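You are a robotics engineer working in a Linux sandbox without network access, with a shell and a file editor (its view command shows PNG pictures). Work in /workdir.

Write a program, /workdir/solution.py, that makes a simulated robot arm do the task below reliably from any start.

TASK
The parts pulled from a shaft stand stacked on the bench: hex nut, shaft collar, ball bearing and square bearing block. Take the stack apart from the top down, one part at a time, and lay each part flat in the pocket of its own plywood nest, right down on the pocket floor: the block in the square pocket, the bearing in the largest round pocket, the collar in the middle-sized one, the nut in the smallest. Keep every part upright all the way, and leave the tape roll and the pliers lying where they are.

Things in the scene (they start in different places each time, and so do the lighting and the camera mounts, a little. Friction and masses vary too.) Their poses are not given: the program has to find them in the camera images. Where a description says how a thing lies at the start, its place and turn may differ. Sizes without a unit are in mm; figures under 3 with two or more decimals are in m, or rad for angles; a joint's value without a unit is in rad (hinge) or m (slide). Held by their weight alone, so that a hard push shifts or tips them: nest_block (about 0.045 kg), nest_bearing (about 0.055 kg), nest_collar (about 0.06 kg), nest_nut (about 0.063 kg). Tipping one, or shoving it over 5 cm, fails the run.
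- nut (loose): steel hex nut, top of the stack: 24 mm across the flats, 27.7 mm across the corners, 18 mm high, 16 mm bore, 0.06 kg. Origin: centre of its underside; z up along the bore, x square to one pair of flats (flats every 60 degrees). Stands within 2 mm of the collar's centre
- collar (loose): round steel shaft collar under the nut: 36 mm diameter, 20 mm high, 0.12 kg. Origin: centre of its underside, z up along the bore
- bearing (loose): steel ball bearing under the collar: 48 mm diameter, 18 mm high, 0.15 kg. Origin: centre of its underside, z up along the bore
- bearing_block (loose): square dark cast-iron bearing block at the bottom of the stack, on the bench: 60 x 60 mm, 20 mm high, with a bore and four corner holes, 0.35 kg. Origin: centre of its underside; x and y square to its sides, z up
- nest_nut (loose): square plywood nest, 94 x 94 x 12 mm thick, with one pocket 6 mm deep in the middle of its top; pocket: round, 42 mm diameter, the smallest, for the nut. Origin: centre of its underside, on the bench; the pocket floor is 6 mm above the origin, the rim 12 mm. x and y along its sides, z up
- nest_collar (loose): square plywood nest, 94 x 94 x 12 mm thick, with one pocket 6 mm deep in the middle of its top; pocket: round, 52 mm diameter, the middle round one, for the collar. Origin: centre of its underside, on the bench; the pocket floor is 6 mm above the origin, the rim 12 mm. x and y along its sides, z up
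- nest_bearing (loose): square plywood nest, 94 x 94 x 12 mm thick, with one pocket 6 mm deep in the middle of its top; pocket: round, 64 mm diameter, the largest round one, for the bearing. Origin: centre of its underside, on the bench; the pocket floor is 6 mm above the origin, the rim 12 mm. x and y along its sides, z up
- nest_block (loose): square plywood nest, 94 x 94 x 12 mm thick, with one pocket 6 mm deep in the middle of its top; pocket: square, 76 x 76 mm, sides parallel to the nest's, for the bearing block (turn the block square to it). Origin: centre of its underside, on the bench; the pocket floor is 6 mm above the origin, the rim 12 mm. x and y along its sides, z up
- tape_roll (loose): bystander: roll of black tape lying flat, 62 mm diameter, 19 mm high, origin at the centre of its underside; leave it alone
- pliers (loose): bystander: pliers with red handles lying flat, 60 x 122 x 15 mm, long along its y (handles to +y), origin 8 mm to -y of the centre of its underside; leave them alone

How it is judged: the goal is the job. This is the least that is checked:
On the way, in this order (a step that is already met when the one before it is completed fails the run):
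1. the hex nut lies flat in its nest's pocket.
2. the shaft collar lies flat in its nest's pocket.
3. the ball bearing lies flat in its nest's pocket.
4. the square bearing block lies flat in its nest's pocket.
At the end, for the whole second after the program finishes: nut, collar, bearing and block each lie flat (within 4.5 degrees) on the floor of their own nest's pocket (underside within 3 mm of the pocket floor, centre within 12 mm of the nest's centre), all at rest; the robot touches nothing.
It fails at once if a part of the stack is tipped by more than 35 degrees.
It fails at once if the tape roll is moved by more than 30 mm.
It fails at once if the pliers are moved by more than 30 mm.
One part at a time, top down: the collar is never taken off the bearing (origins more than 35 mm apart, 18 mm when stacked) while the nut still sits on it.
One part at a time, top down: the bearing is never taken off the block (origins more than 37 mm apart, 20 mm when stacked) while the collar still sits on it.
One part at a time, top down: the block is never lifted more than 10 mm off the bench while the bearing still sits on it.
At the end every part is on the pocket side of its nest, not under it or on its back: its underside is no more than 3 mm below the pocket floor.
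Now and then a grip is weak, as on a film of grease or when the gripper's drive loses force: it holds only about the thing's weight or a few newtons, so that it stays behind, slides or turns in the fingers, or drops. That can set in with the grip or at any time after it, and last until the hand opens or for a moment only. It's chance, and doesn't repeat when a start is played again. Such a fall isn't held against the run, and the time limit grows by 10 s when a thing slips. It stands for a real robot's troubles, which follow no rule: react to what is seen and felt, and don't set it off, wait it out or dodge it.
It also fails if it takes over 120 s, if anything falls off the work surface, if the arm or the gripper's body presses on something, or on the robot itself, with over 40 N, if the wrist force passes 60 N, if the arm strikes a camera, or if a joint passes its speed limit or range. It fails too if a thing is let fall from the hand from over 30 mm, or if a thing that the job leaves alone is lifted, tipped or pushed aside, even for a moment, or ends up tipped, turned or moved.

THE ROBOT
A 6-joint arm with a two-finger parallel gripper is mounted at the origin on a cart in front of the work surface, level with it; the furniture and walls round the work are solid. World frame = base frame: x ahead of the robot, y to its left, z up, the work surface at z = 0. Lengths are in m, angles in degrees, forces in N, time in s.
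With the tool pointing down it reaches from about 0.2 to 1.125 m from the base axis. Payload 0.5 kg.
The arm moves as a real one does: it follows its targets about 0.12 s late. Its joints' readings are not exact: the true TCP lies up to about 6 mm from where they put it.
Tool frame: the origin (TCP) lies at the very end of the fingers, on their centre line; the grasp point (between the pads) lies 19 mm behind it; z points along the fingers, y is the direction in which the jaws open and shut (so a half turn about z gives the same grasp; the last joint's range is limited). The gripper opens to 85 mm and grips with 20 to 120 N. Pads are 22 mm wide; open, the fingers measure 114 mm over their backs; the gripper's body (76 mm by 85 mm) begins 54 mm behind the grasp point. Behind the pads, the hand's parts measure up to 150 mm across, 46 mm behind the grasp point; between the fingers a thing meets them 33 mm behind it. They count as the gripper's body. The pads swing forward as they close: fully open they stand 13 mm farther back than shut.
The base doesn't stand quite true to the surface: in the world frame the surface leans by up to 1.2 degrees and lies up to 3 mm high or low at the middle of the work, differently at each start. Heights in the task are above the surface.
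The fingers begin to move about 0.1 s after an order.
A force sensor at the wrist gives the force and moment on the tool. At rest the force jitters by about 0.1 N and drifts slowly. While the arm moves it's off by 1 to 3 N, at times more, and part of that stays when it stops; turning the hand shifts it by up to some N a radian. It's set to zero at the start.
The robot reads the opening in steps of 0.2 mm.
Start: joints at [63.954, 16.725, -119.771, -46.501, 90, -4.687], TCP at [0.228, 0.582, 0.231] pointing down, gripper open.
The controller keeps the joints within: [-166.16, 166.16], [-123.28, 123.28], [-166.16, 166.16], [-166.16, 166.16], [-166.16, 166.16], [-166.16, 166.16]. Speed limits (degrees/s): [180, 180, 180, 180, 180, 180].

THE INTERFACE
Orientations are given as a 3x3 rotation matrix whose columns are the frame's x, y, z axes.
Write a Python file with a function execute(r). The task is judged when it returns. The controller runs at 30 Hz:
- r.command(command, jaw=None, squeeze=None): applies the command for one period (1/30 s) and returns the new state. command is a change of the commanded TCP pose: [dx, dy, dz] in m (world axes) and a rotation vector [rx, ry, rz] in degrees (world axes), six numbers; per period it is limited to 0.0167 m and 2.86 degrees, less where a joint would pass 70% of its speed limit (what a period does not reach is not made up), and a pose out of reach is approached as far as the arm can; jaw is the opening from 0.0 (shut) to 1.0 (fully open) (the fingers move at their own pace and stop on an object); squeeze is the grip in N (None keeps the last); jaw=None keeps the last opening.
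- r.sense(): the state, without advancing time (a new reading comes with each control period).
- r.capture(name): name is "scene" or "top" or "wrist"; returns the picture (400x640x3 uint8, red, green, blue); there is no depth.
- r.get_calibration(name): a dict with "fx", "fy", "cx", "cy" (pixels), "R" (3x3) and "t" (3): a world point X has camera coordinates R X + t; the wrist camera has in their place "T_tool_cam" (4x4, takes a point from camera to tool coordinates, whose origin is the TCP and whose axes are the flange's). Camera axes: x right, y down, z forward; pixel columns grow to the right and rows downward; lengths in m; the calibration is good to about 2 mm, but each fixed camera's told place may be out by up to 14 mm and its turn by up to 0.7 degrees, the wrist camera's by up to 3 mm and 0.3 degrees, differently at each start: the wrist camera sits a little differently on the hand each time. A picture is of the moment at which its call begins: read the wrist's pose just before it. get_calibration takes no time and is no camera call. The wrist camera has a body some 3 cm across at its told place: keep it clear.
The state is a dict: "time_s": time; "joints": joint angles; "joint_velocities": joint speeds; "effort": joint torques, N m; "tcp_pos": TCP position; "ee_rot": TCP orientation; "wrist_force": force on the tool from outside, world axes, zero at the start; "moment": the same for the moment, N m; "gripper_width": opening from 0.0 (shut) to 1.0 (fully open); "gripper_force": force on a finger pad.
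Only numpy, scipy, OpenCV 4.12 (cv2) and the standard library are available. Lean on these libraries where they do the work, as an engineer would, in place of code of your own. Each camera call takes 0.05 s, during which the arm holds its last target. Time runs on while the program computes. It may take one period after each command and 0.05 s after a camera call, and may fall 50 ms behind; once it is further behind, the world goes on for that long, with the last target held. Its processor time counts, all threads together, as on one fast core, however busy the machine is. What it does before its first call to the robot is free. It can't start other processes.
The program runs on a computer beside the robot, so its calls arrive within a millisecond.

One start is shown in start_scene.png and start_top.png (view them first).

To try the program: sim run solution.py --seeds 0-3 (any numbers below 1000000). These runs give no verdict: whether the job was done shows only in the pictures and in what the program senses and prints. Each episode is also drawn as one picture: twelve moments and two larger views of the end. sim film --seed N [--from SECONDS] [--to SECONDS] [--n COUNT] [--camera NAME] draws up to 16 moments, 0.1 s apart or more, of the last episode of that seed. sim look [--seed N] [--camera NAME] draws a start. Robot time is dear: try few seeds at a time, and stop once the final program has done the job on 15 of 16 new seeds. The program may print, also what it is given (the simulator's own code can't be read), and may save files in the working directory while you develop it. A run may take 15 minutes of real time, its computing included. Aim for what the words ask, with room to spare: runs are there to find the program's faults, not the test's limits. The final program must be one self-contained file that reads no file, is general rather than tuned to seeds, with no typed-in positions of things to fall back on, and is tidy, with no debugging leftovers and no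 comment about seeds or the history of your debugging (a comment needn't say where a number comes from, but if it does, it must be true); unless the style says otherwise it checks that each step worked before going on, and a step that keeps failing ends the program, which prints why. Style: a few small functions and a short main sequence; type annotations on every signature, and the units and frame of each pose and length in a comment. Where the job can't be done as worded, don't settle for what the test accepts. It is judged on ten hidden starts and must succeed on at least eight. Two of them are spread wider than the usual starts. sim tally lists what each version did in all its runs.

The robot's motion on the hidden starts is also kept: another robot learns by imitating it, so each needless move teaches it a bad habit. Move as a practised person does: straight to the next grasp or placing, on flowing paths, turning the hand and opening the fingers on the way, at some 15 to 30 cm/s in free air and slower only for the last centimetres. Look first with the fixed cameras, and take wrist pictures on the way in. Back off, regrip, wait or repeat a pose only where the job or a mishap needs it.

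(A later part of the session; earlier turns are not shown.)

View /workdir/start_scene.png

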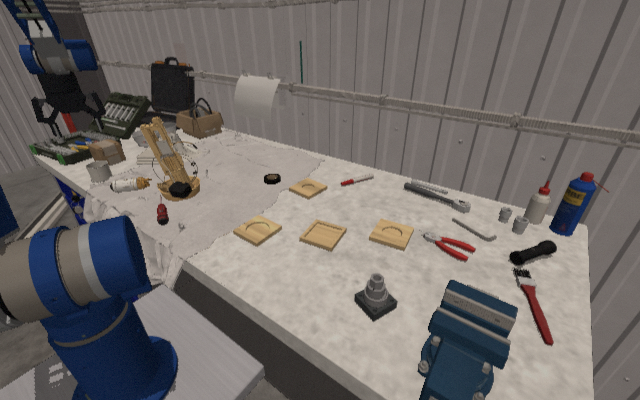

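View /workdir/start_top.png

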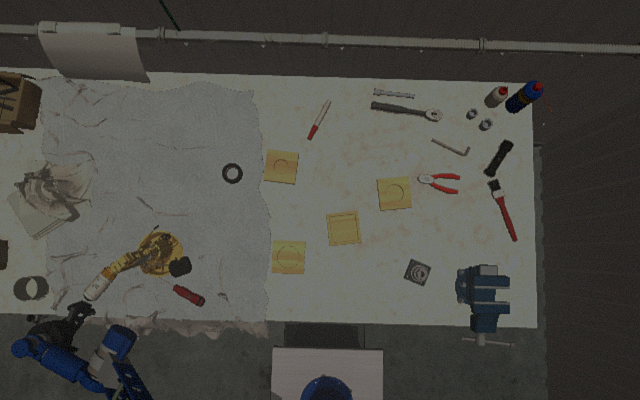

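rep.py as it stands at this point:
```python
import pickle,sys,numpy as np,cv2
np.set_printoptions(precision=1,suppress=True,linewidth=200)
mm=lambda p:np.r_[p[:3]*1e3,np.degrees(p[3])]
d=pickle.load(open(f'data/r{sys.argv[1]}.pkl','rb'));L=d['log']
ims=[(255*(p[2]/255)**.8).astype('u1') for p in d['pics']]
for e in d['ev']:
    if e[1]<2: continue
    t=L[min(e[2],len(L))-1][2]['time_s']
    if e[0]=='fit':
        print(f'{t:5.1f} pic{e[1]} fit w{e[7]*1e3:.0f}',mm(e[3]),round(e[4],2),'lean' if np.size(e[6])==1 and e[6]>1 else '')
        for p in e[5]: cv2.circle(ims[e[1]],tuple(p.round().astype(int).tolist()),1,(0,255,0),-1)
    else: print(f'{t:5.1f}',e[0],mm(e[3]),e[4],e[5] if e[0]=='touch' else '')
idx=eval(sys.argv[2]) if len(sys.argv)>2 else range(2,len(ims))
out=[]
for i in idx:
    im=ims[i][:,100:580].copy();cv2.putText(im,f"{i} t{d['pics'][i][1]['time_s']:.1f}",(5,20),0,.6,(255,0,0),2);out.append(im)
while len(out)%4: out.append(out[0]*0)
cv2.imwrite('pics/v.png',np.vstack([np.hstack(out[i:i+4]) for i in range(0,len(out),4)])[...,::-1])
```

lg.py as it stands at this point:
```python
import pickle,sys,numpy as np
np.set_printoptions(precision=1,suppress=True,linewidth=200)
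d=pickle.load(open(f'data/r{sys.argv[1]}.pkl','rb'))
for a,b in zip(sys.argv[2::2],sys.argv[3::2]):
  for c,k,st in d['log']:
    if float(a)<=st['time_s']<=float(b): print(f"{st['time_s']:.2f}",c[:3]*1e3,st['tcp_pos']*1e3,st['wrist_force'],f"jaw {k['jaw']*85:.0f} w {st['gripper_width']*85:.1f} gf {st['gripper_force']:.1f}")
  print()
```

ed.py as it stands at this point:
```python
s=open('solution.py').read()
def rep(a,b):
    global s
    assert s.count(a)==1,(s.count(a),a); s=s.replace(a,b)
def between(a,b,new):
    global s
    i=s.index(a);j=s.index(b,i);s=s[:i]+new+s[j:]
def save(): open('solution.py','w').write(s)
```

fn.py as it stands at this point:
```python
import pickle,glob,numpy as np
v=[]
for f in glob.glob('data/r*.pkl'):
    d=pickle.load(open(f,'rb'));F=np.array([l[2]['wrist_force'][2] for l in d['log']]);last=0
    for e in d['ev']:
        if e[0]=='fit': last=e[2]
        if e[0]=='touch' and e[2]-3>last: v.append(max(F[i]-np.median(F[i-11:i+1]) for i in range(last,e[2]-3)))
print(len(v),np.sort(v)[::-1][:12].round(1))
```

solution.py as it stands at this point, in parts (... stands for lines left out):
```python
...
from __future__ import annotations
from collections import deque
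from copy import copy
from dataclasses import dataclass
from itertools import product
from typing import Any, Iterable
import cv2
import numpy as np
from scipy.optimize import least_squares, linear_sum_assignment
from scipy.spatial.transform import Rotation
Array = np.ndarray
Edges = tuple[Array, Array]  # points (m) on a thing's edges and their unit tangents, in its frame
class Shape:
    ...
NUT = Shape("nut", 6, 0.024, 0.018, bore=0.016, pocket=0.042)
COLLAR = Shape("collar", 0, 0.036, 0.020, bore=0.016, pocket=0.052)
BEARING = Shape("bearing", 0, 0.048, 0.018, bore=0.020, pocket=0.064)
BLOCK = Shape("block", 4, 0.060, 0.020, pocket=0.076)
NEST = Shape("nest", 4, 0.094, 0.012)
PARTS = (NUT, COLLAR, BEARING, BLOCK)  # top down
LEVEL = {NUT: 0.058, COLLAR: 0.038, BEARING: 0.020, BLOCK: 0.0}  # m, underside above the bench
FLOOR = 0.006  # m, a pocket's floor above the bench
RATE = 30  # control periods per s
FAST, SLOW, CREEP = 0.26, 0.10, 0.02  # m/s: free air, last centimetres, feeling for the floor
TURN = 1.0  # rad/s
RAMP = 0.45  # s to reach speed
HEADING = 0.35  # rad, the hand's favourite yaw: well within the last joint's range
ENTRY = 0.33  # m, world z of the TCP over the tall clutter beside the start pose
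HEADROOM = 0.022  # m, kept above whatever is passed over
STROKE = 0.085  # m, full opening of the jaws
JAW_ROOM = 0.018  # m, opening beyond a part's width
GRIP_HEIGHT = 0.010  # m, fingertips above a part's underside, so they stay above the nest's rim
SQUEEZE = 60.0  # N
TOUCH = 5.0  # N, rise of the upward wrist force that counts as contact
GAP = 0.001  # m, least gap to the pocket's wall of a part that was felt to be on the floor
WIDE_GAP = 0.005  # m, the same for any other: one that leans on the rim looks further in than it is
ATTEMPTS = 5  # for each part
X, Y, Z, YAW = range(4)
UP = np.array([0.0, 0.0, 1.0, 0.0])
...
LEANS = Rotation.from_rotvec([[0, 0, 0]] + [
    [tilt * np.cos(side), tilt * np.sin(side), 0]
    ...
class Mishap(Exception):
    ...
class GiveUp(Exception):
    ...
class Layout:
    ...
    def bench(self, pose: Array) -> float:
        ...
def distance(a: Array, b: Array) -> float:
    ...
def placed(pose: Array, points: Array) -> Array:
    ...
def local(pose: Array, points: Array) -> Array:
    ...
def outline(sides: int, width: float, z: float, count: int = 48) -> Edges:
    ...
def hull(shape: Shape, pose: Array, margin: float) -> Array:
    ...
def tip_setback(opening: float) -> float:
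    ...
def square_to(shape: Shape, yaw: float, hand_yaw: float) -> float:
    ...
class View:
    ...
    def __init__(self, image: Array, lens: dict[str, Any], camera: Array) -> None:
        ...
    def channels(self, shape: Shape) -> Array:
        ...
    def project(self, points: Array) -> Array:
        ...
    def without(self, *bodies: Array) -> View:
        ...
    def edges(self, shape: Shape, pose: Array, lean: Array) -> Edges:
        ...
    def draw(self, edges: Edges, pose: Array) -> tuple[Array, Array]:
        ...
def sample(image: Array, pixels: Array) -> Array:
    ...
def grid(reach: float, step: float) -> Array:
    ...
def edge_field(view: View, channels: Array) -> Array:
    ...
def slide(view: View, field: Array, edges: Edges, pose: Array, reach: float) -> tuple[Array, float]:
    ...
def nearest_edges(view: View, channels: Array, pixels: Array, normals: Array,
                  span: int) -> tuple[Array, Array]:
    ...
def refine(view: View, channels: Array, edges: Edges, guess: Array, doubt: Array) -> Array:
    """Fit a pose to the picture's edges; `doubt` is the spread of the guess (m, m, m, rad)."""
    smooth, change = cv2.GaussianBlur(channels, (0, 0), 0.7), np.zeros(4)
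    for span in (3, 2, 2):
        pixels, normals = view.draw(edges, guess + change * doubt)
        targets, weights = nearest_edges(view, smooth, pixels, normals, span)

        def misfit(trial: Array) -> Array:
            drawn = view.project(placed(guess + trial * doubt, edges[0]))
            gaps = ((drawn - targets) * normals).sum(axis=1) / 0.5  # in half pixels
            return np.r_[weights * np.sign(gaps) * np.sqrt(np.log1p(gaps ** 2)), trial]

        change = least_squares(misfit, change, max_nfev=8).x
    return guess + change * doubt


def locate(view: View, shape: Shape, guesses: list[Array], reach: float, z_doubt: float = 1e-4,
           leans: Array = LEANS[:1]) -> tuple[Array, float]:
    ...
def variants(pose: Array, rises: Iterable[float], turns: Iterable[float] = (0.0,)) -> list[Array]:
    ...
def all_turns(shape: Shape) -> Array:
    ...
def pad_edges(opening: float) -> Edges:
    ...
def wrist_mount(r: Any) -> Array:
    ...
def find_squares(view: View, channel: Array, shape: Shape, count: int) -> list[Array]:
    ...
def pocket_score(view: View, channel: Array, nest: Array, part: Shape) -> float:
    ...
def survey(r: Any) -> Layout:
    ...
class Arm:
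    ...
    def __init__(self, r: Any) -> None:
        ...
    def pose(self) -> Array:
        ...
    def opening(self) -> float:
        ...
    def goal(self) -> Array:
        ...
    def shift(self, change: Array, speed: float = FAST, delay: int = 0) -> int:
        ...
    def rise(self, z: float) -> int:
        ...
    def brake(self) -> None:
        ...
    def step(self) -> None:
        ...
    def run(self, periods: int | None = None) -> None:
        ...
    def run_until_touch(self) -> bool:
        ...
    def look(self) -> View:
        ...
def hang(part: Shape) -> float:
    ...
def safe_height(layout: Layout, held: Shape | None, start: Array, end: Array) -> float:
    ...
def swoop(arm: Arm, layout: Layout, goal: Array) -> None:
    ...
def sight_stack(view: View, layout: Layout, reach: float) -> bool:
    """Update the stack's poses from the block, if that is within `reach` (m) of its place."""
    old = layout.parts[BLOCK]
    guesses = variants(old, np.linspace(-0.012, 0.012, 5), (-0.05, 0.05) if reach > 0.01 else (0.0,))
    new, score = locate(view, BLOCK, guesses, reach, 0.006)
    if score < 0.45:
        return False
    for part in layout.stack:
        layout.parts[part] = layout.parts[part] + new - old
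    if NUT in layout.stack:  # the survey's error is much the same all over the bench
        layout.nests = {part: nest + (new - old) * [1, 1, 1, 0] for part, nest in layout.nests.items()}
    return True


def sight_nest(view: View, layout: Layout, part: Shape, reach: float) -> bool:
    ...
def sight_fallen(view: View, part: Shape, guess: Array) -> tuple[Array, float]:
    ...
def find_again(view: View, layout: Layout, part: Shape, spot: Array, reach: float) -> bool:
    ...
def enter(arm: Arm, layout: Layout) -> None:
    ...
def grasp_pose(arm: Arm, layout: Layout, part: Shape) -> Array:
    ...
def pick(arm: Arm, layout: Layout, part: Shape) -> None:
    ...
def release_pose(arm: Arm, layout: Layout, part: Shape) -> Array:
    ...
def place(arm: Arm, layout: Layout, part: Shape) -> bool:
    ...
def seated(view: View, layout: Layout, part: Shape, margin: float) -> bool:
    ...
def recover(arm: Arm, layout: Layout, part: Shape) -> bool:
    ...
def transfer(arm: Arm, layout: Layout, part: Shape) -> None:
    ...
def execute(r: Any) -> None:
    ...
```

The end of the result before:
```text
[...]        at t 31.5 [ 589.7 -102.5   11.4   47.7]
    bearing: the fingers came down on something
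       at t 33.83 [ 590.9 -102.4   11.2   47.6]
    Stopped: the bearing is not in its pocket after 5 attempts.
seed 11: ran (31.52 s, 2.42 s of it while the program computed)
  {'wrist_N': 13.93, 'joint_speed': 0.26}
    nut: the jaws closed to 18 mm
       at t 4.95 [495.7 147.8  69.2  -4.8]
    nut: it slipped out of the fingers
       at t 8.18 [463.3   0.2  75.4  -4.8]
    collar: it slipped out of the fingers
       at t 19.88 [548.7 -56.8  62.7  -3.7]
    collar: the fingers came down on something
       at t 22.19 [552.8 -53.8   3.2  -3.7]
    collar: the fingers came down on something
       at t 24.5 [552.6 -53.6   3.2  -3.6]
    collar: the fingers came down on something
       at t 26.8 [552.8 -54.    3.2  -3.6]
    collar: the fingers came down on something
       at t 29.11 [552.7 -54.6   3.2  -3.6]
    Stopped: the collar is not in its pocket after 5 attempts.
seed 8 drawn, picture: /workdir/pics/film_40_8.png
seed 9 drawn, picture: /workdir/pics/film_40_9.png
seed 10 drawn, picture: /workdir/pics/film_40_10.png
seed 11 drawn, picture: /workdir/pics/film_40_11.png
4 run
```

```bash
cd /workdir; python3 rep.py 9 | sed -n 14,40p; python3 rep.py 11; cp pics/v.png pics/v2.png; python3 rep.py 10 "range(8,20)"| tail -42; python3 lg.py 11 4.5 5.1
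```

View /workdir/pics/v2.png

View /workdir/pics/v.png

```text
 12.0 pic6 fit w94 [494.  321.   -5.3  14.4] 0.71 
 13.1 touch [493.9 321.3  10.2  35.2] True nut
 13.7 pic7 fit w94 [493.9 321.   -4.6  14.4] 0.63 
 13.7 pic7 fit w24 [494.2 321.2   1.5 125.4] 0.88 
 16.1 pic8 fit w60 [546.3 -83.9  -1.7  -0.4] 0.79 
 16.1 pic8 fit w36 [544.7 -82.2  36.2  -0.4] 0.83 
 16.8 touch [544.6 -83.1  45.   35.2] False None
 17.7 recover [ 537.9 -106.5   67.2   35.5] collar 
 18.5 pic9 fit w36 [542.9 -94.1  36.1  -0.4] 0.7 
 18.9 pic10 fit w60 [546.7 -81.9   2.5  -0.5] 0.72 
 18.9 pic10 fit w36 [544.3 -93.   40.2  -0.5] 0.68 
 19.6 touch [544.3 -92.4  49.   35.6] False None
 21.1 pic11 fit w94 [ 507.1 -208.5   -0.6  -14.8] 0.64 
 22.1 touch [ 505.9 -208.2   19.    35.6] True collar
 22.6 pic12 fit w94 [ 507.  -208.    -0.   -14.8] 0.66 
 22.6 pic12 fit w36 [ 504.3 -209.9    5.9  125.6] 0.88 
 22.6 recover [ 504.2 -207.3   35.4   35.6] collar 
 23.3 pic13 fit w36 [ 504.2 -210.5    3.8    0. ] 0.88 
 23.3 pic13 fit w36 [ 504.2 -210.5    3.8    0. ] 0.88 
 23.3 pic13 fit w36 [ 502.2 -212.5   -0.1    0. ] 0.87 lean
 23.3 pic13 fit w94 [ 507.1 -208.1   -0.6  -14.9] 0.95 
 23.3 pic13 fit w36 [ 504.6 -210.     5.3    0. ] 0.88 
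 24.1 pic14 fit w36 [ 503.9 -210.4    3.6    0. ] 0.89 
 24.1 pic14 fit w36 [ 503.2 -212.1    1.5    0. ] 0.88 lean
 25.0 touch [ 501.7 -209.7   11.5   35.6] False None
 25.9 pic15 fit w94 [ 507.1 -208.1   -0.5  -14.8] 0.66 
 27.3 touch [ 507.3 -208.    12.    35.6] False collar
  3.0 pic2 fit w60 [492.8 144.5  -6.3 -27.8] 0.94 
  3.0 pic2 fit w24 [492.7 145.8  51.7  27.1] 0.76 
  4.0 pic3 fit w60 [493.7 146.6  -0.3 -27.7] 0.75 
  4.0 pic3 fit w24 [494.3 147.1  57.7  25.2] 0.79 
  4.7 touch [495.  147.7  68.8  -4.8] False None
  5.0 recover [495.7 147.8  69.2  -4.8] nut 
  5.5 pic4 fit w24 [494.8 148.1  57.6  24.9] 0.79 
  6.1 pic5 fit w60 [491.8 145.3  -5.8 -27.8] 0.81 
  6.1 pic5 fit w24 [492.2 147.8  52.   25. ] 0.75 
  6.7 touch [492.5 148.6  62.9  -5.1] False None
  8.2 recover [463.3   0.2  75.4  -4.8] nut 
  9.0 pic6 fit w24 [498.1 128.2  52.   75.5] 0.36 
  9.0 pic6 fit w24 [466.9  -3.1  -5.2  25.9] 0.81 
  9.0 pic6 fit w24 [466.9  -3.   -5.1  26. ] 0.81 
  9.0 pic6 fit w24 [459.   -4.8 -16.7  25.5] 0.81 lean
 10.0 pic7 fit w24 [466.7  -3.   -6.5  26.1] 0.8 
 10.0 pic7 fit w24 [457.4  -5.1 -18.5  22.2] 0.77 lean
 11.1 touch [465.8  -3.2   3.   -3.9] False None
 13.2 pic8 fit w94 [ 407.3 -250.3   -3.5  -12.8] 0.72 
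 14.6 touch [ 407.  -250.2    9.7   -3.9] False nut
 15.2 pic9 fit w94 [ 407.4 -249.7   -2.1  -12.7] 0.62 
 15.2 pic9 fit w24 [ 407.8 -250.4    3.8   85.9] 0.9 
 17.5 pic10 fit w60 [491.8 146.   -6.  -27.8] 0.89 
 17.5 pic10 fit w36 [491.7 148.3  31.9 -27.8] 0.8 
 18.2 touch [491.2 148.5  40.5  -3.9] False None
 19.9 recover [548.7 -56.8  62.7  -3.7] collar 
 20.7 pic11 fit w36 [505.6 120.9  31.9 -27.8] 0.19 
 20.7 pic11 fit w36 [554.  -53.9  -7.2   0. ] 0.89 
 20.7 pic11 fit w36 [554.  -53.9  -7.2  -0. ] 0.89 
 20.7 pic11 fit w36 [554.  -53.9  -7.2  -0. ] 0.89 lean
 21.4 pic12 fit w36 [553.9 -53.7  -7.7   0. ] 0.91 
 21.4 pic12 fit w36 [553.9 -53.7  -7.7   0. ] 0.91 lean
 22.2 touch [552.8 -53.8   3.2  -3.7] True None
 22.2 recover [552.8 -53.8   3.2  -3.7] collar 
 23.1 pic13 fit w36 [554.  -53.9  -6.8  -0. ] 0.89 
 23.1 pic13 fit w36 [554.  -53.9  -6.8  -0. ] 0.89 
 23.1 pic13 fit w36 [554.  -53.9  -6.8  -0. ] 0.89 lean
 23.8 pic14 fit w36 [553.8 -53.8  -7.7  -0. ] 0.91 
 23.8 pic14 fit w36 [553.8 -53.8  -7.7  -0. ] 0.91 lean
 24.5 touch [552.6 -53.6   3.2  -3.6] True None
 24.5 recover [552.6 -53.6   3.2  -3.6] collar 
 25.4 pic15 fit w36 [554.  -53.9  -6.9  -0. ] 0.88 
 25.4 pic15 fit w36 [554.  -53.9  -6.8  -0. ] 0.88 
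 25.4 pic15 fit w36 [554.  -53.9  -6.8  -0. ] 0.88 lean
 26.1 pic16 fit w36 [553.9 -53.8  -7.6  -0. ] 0.9 
 26.1 pic16 fit w36 [553.9 -53.8  -7.6  -0. ] 0.9 lean
 26.8 touch [552.8 -54.    3.2  -3.6] True None
 26.8 recover [552.8 -54.    3.2  -3.6] collar 
 27.7 pic17 fit w36 [554.  -53.9  -7.   -0. ] 0.89 
 27.7 pic17 fit w36 [554.  -53.9  -7.   -0. ] 0.89 
 27.7 pic17 fit w36 [554.  -53.9  -7.   -0. ] 0.89 lean
 28.4 pic18 fit w36 [553.9 -53.8  -7.6  -0. ] 0.91 
 28.4 pic18 fit w36 [553.9 -53.8  -7.6  -0. ] 0.91 lean
 29.1 touch [552.7 -54.6   3.2  -3.6] True None
 29.1 recover [552.7 -54.6   3.2  -3.6] collar 
 30.0 pic19 fit w36 [553.9 -53.9  -7.2   0. ] 0.89 
 30.0 pic19 fit w36 [553.9 -53.9  -7.1   0. ] 0.89 
 30.0 pic19 fit w36 [553.9 -53.9  -7.1   0. ] 0.89 lean
 17.6 pic11 fit w36 [ 528.4 -105.4   37.3    7.7] 0.84 
 18.3 touch [ 528.7 -105.2   46.1   48.1] False None
 19.7 pic12 fit w94 [417.8 -97.6   0.6  -5.3] 0.63 
 20.9 touch [417.  -97.6  16.4  48.1] True collar
 21.5 pic13 fit w94 [418.  -97.2   1.5  -5.4] 0.6 
 21.5 pic13 fit w36 [417.5 -97.9   7.4 138.1] 0.83 
 22.6 pic14 fit w60 [ 529.9 -104.    -0.4    7.7] 0.86 
 22.6 pic14 fit w48 [ 528.6 -105.2   19.5    7.7] 0.82 
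 23.3 touch [ 529.3 -105.    26.7   48.1] False None
 24.6 recover [625.2 -85.8  61.8  48. ] bearing 
 25.3 pic15 fit w48 [ 549.5 -112.2   19.5    7.7] 0.16 
 25.3 pic15 fit w48 [ 590.6 -102.3    1.8    0. ] 0.7 
 25.3 pic15 fit w48 [ 590.4 -102.5    1.3   -0. ] 0.7 
 25.3 pic15 fit w48 [ 591.  -102.4    1.7    0. ] 0.87 lean
 26.2 pic16 fit w48 [ 591.1 -102.2   -0.1    0. ] 0.68 
 26.2 pic16 fit w48 [ 591.2 -101.8    2.2    0. ] 0.8 lean
 26.9 touch [ 589.4 -102.8   11.1   48. ] True None
 26.9 recover [ 589.4 -102.8   11.1   48. ] bearing 
 27.8 pic17 fit w48 [ 591.3 -101.6    1.7   -0. ] 0.67 
 27.8 pic17 fit w48 [ 591.4 -101.6    1.9   -0. ] 0.67 
 27.8 pic17 fit w48 [ 591.3 -101.7    2.6    0. ] 0.8 lean
 28.5 pic18 fit w48 [ 591.1 -101.3    3.5    0. ] 0.64 
 28.5 pic18 fit w48 [ 591.2 -101.8    2.2    0. ] 0.82 lean
 29.2 touch [ 589.9 -103.    11.3   47.8] True None
 29.2 recover [ 589.9 -103.    11.3   47.8] bearing 
 30.1 pic19 fit w48 [ 591.3 -101.4    2.3   -0. ] 0.68 
 30.1 pic19 fit w48 [ 591.3 -101.4    2.5   -0. ] 0.68 
 30.1 pic19 fit w48 [ 591.4 -101.7    2.4    0. ] 0.8 lean
 30.8 pic20 fit w48 [ 591.1 -101.3    3.4    0. ] 0.66 
 30.8 pic20 fit w48 [ 591.3 -101.7    2.5    0. ] 0.8 lean
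 31.5 touch [ 589.7 -102.5   11.4   47.7] True None
 31.5 recover [ 589.7 -102.5   11.4   47.7] bearing 
 32.4 pic21 fit w48 [ 591.3 -101.4    2.3   -0. ] 0.69 
 32.4 pic21 fit w48 [ 591.3 -101.4    2.4   -0. ] 0.68 
 32.4 pic21 fit w48 [ 591.4 -101.7    2.3    0. ] 0.81 lean
 33.1 pic22 fit w48 [ 591.1 -101.3    3.3    0. ] 0.63 
 33.1 pic22 fit w48 [ 591.3 -101.7    2.4    0. ] 0.8 lean
 33.8 touch [ 590.9 -102.4   11.2   47.6] True None
 33.8 recover [ 590.9 -102.4   11.2   47.6] bearing 
 34.7 pic23 fit w48 [ 588.5 -102.9   -7.1   -0. ] 0.6 
 34.7 pic23 fit w48 [ 591.3 -101.8    0.8   -0. ] 0.67 
 34.7 pic23 fit w48 [ 591.3 -101.9    2.     0. ] 0.82 lean
4.52 [ 0.   0.  -0.3] [494.8 147.6  71.3] [-0.3  0.4 -0.2] jaw 42 w 42.0 gf 0.0
4.55 [ 0.   0.  -0.1] [494.9 147.6  70.3] [-0.6  0.4 -0.1] jaw 42 w 42.0 gf 0.0
4.58 [ 0.  0. -0.] [494.9 147.6  69.5] [-0.3  0.2 -0.2] jaw 42 w 42.0 gf 0.0
4.62 [0. 0. 0.] [495.  147.7  69.1] [-0.6  0.1 -0.2] jaw 42 w 42.0 gf 0.0
4.65 [0. 0. 0.] [495.  147.7  68.8] [-0.3  0.1 -0. ] jaw 42 w 42.0 gf 0.0
4.68 [0. 0. 0.] [495.1 147.7  68.7] [-0.1  0.1  0. ] jaw 0 w 42.0 gf 0.0
4.72 [0. 0. 0.] [495.1 147.7  68.7] [-0.2  0.1  0.2] jaw 0 w 42.0 gf 0.0
4.75 [0. 0. 0.] [495.2 147.7  68.8] [-0.   0.3  0.1] jaw 0 w 42.0 gf 0.0
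4.78 [0. 0. 0.] [495.2 147.7  68.8] [-0.1  0.1  0.1] jaw 0 w 38.4 gf 0.0
4.82 [0. 0. 0.] [495.2 147.7  68.8] [-0.2  0.1  0.1] jaw 0 w 33.8 gf 0.0
4.85 [0. 0. 0.] [495.2 147.7  68.8] [-0.1  0.1  0.1] jaw 0 w 28.8 gf 0.0
4.88 [0. 0. 0.] [495.2 147.7  68.8] [-0.   0.1  0.1] jaw 0 w 23.8 gf 0.7
4.92 [0. 0. 0.] [495.6 147.8  69.1] [-1.  -0.1  5.9] jaw 0 w 19.5 gf 53.3
4.95 [0. 0. 0.] [495.7 147.8  69.2] [-0.6 -0.1  4.3] jaw 0 w 18.4 gf 57.9
4.98 [0.  0.  0.1] [495.7 147.8  69.2] [-0.8 -0.2  4.5] jaw 42 w 18.4 gf 57.8
5.02 [0.1 0.  0.6] [495.7 147.8  69.2] [-0.8 -0.3  4.4] jaw 42 w 18.4 gf 57.8
5.05 [0.1 0.1 1.3] [495.7 147.8  69.2] [-0.8 -0.1  4.3] jaw 42 w 18.4 gf 57.8
5.08 [0.2 0.1 1.9] [495.5 147.8  69. ] [-0.8 -0.2 -0.5] jaw 42 w 22.0 gf 8.2
```

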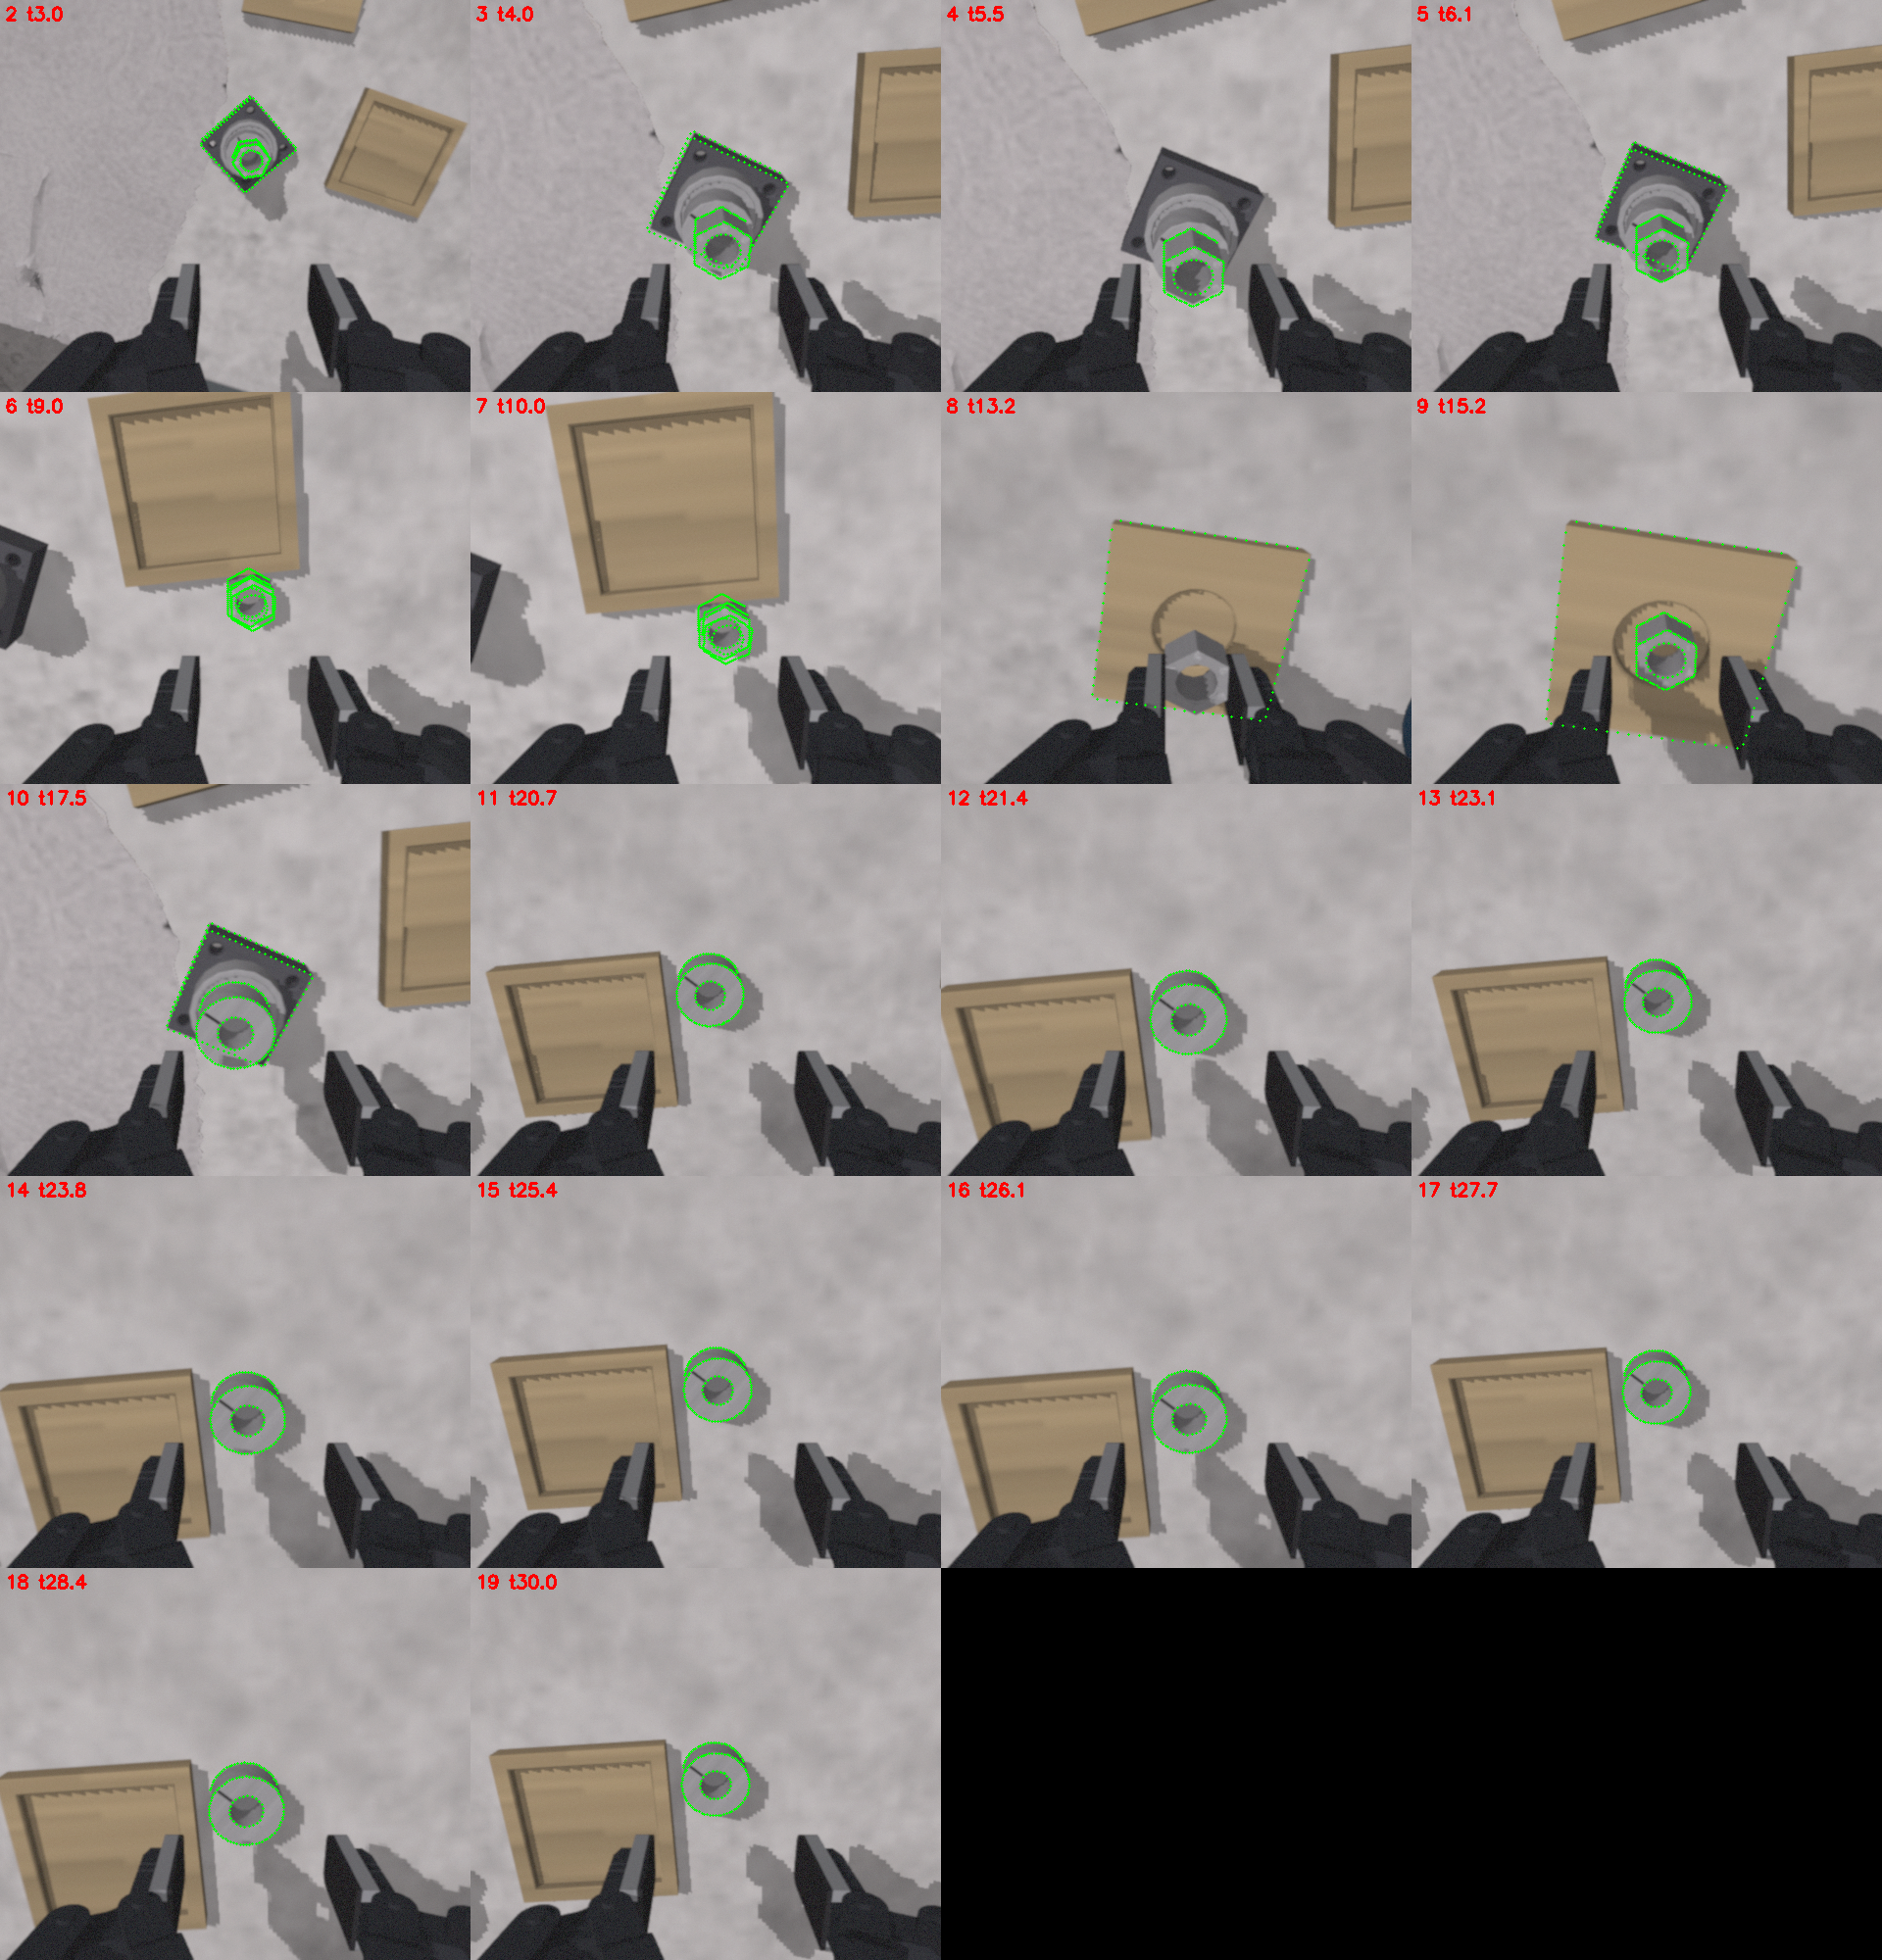

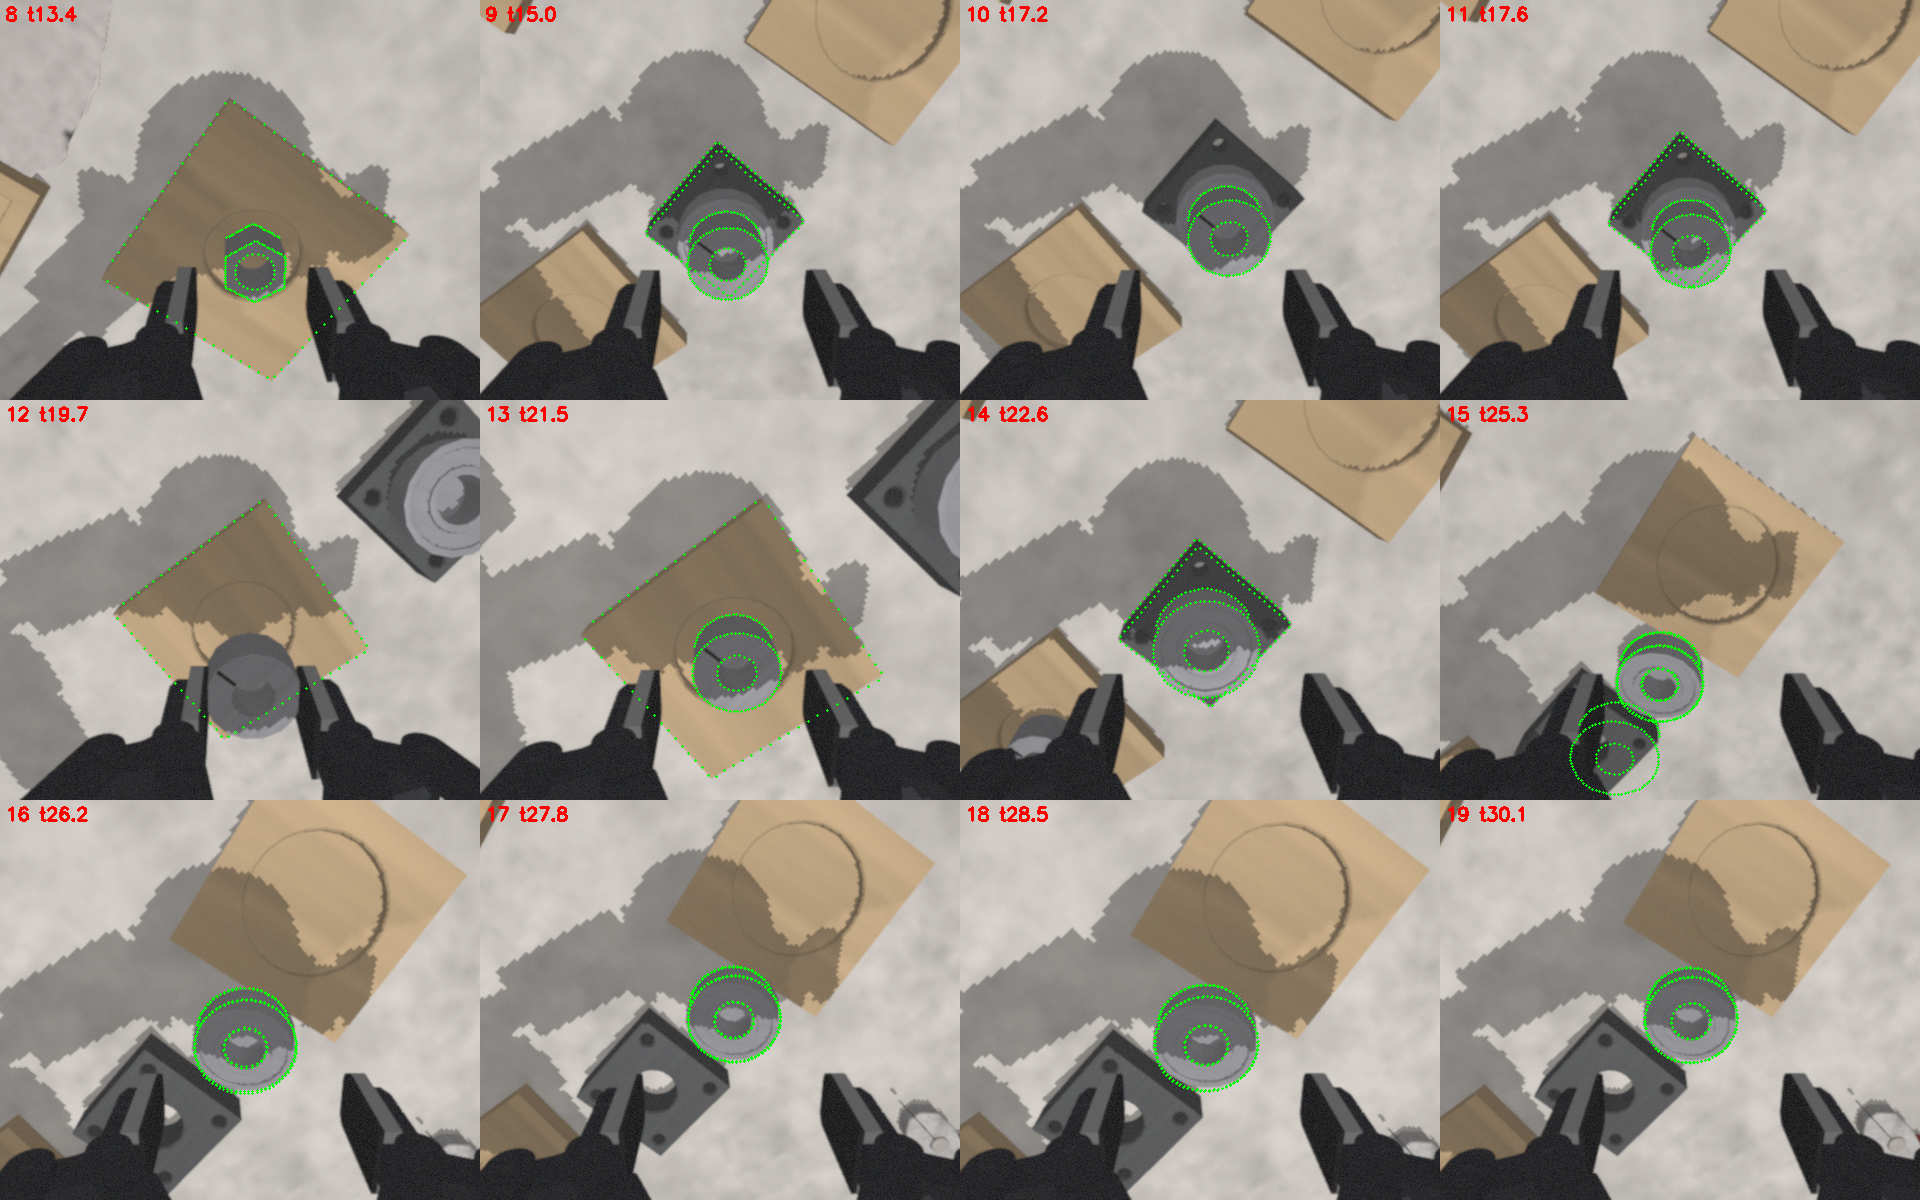

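```bash
cd /workdir; cat > t6.py <<'E'
# offline: block and nest fits from perturbed guesses, against the consensus of each run
import pickle,numpy as np,cv2,time,sys,glob,solution as S
from solution import *
np.set_printoptions(precision=1,suppress=True,linewidth=200)
class R:
    def __init__(s,d):s.d=d
    def capture(s,n):return s.d['pics'][s.i][2]
    def get_calibration(s,n):return s.d['cal'][n]
    def sense(s):return s.d['pics'][s.i][1]
rng=np.random.default_rng(0);EB=[];EF=[];EN=[];T=[]
for f in sorted(glob.glob('data/r*.pkl')):
    d=pickle.load(open(f,'rb'));r=R(d);r.i=1;arm=Arm(r)
    B=[e for e in d['ev'] if e[0]=='fit' and e[1]>=2 and .055<e[7]<.07];B=[e for e in B if distance(e[3],B[0][3])<.008 and abs(e[3][3]-B[0][3][3])<.1]
    if len(B)<4: continue
    ref=np.median([e[3] for e in B[1:]],0);seen=set()
    for e in B:
        if e[1] in seen: continue
        seen.add(e[1]);r.i=e[1];arm.held=None;v=arm.look()
        for k in range(4):
            g=ref+rng.uniform(-1,1,4)*([.02,.02,.012,.06] if e[1]==2 else [.004,.004,.008,.01])
            L=Layout({BLOCK:g},{},{BLOCK});t=time.time();ok=sight_stack(v,L,.04 if e[1]==2 else .008);T.append(time.time()-t)
            (EF if e[1]==2 else EB).append((L.parts[BLOCK]-ref)[:3]*1e3)
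            if abs(L.parts[BLOCK]-ref)[2]>(.002 if e[1]>2 else .005):print(f,e[1],ok,(L.parts[BLOCK]-ref)[:3]*1e3)
    for e in d['ev']:
        if e[0]=='fit' and e[1]>2 and e[7]>.08 and d['log'][e[2]-1][1]['jaw']==0:
            r.i=e[1];w=r.sense()['gripper_width']*.085;arm.held=min(PARTS,key=lambda p:abs(p.width-w));v=arm.look();O=[]
            for k in range(4):
                L=Layout({},{NUT:e[3]+rng.uniform(-1,1,4)*[.012,.012,.012,.025]},set());ok=sight_nest(v,L,NUT,.02);O.append(L.nests[NUT][:3]*1e3)
            O=np.array(O);x=O-np.median(np.vstack([O,e[3][:3]*1e3]),0);EN+=list(x)
            if abs(x).max()>1.5:print(f,e[1],'nest',arm.held.name,x.ravel())
for n,E in(('near',EB),('far',EF),('nest',EN)):print(n,len(E),'mean',np.mean(E,0),'sd',np.std(E,0),'max',np.abs(E).max(0))
print(np.max(T),np.median(T))
E
python3 t6.py | tail -30
python3 - <<'E'
from ed import *
rep('for span in (3, 2, 2):','for span in (6, 4, 2):  # pixels')
rep('''            gaps = ((drawn - targets) * normals).sum(axis=1) / 0.5  # in half pixels''','''            gaps = ((drawn - targets) * normals).sum(axis=1) / (span ** 2 / 12)''')
rep('np.linspace(-0.012, 0.012, 5), (-0.05, 0.05) if reach > 0.01 else (0.0,))','np.linspace(-0.012, 0.012, 7), (-0.05, 0.05) if reach > 0.01 else (0.0,))')
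save()
E
echo ---; python3 t6.py | tail -30
```

```text
data/r1.pkl 2 True [2.  2.6 8.7]
data/r1.pkl 2 True [ 2.2  3.8 11.7]
data/r1.pkl 2 True [2.  2.7 8.8]
data/r1.pkl 17 nest block [-0.6  0.1  2.2  0.   0.   0.   3.6 -4.8 20.6 -0.  -0.  -0. ]
data/r1.pkl 21 nest block [ 1.6 -4.3 17.3 -1.   0.7 -3.1  1.6 -4.3 17.4 -1.   0.6 -3.1]
data/r10.pkl 3 True [3.6 3.1 7.6]
data/r10.pkl 11 True [2.3 4.2 8.4]
data/r10.pkl 11 True [2.3 4.2 8.4]
data/r11.pkl 2 True [2.3 0.9 9.3]
data/r3.pkl 6 True [ 4.6 -1.4  7.9]
data/r5.pkl 2 True [ 3.8  2.8 14.6]
data/r9.pkl 8 True [3.4 3.5 8.2]
data/r9.pkl 10 True [2.7 0.4 6.9]
near 164 mean [0.1 0.  0.3] sd [0.7 0.7 1.5] max [4.6 4.2 8.4]
far 40 mean [ 0.7 -0.   1.9] sd [0.8 1.3 3.6] max [ 3.8  3.8 14.6]
nest 156 mean [ 0.  -0.1  0.3] sd [0.4 0.6 2.6] max [ 3.6  4.8 20.6]
0.05486297607421875 0.016690373420715332
---
data/r1.pkl 2 True [ 2.3  3.8 11.8]
data/r1.pkl 2 True [ 2.3  3.6 11.2]
data/r1.pkl 2 True [ 2.3  3.8 11.7]
data/r1.pkl 2 True [ 2.3  3.8 11.8]
data/r1.pkl 17 nest block [ 0.  -0.6  2.5 -0.4  0.  -0.1  3.2 -4.8 20.6 -0.4  0.   0. ]
data/r1.pkl 21 nest block [ 1.6 -4.3 17.4 -0.9  0.6 -3.1  1.6 -4.3 17.4 -0.9  0.6 -3.1]
data/r10.pkl 2 True [ 5.1  4.6 18.2]
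data/r10.pkl 2 True [ 5.1  4.6 18.2]
data/r10.pkl 2 True [ 5.1  4.5 18.2]
data/r10.pkl 3 True [3.6 3.2 7.6]
data/r10.pkl 3 True [3.6 3.1 7.4]
data/r10.pkl 9 True [3.1 4.6 8.7]
data/r10.pkl 11 True [2.3 4.2 8. ]
data/r11.pkl 2 True [2.3 1.  9.4]
data/r11.pkl 2 True [2.3 1.  9.7]
data/r11.pkl 2 True [2.3 1.  9.5]
data/r11.pkl 2 True [2.3 1.  9.3]
data/r5.pkl 2 True [ 3.9  2.9 14.9]
data/r5.pkl 2 True [ 3.8  2.9 14.8]
data/r5.pkl 2 True [ 3.8  2.9 14.8]
data/r5.pkl 2 True [ 3.8  2.8 14.6]
near 164 mean [0.1 0.  0.3] sd [0.5 0.6 1.3] max [3.6 4.6 8.7]
far 40 mean [1.5 0.8 5.3] sd [1.5 1.9 6.5] max [ 5.1  4.6 18.2]
nest 156 mean [ 0.  -0.1  0.3] sd [0.3 0.6 2.6] max [ 3.2  4.8 20.6]
0.06278610229492188 0.016962766647338867
```

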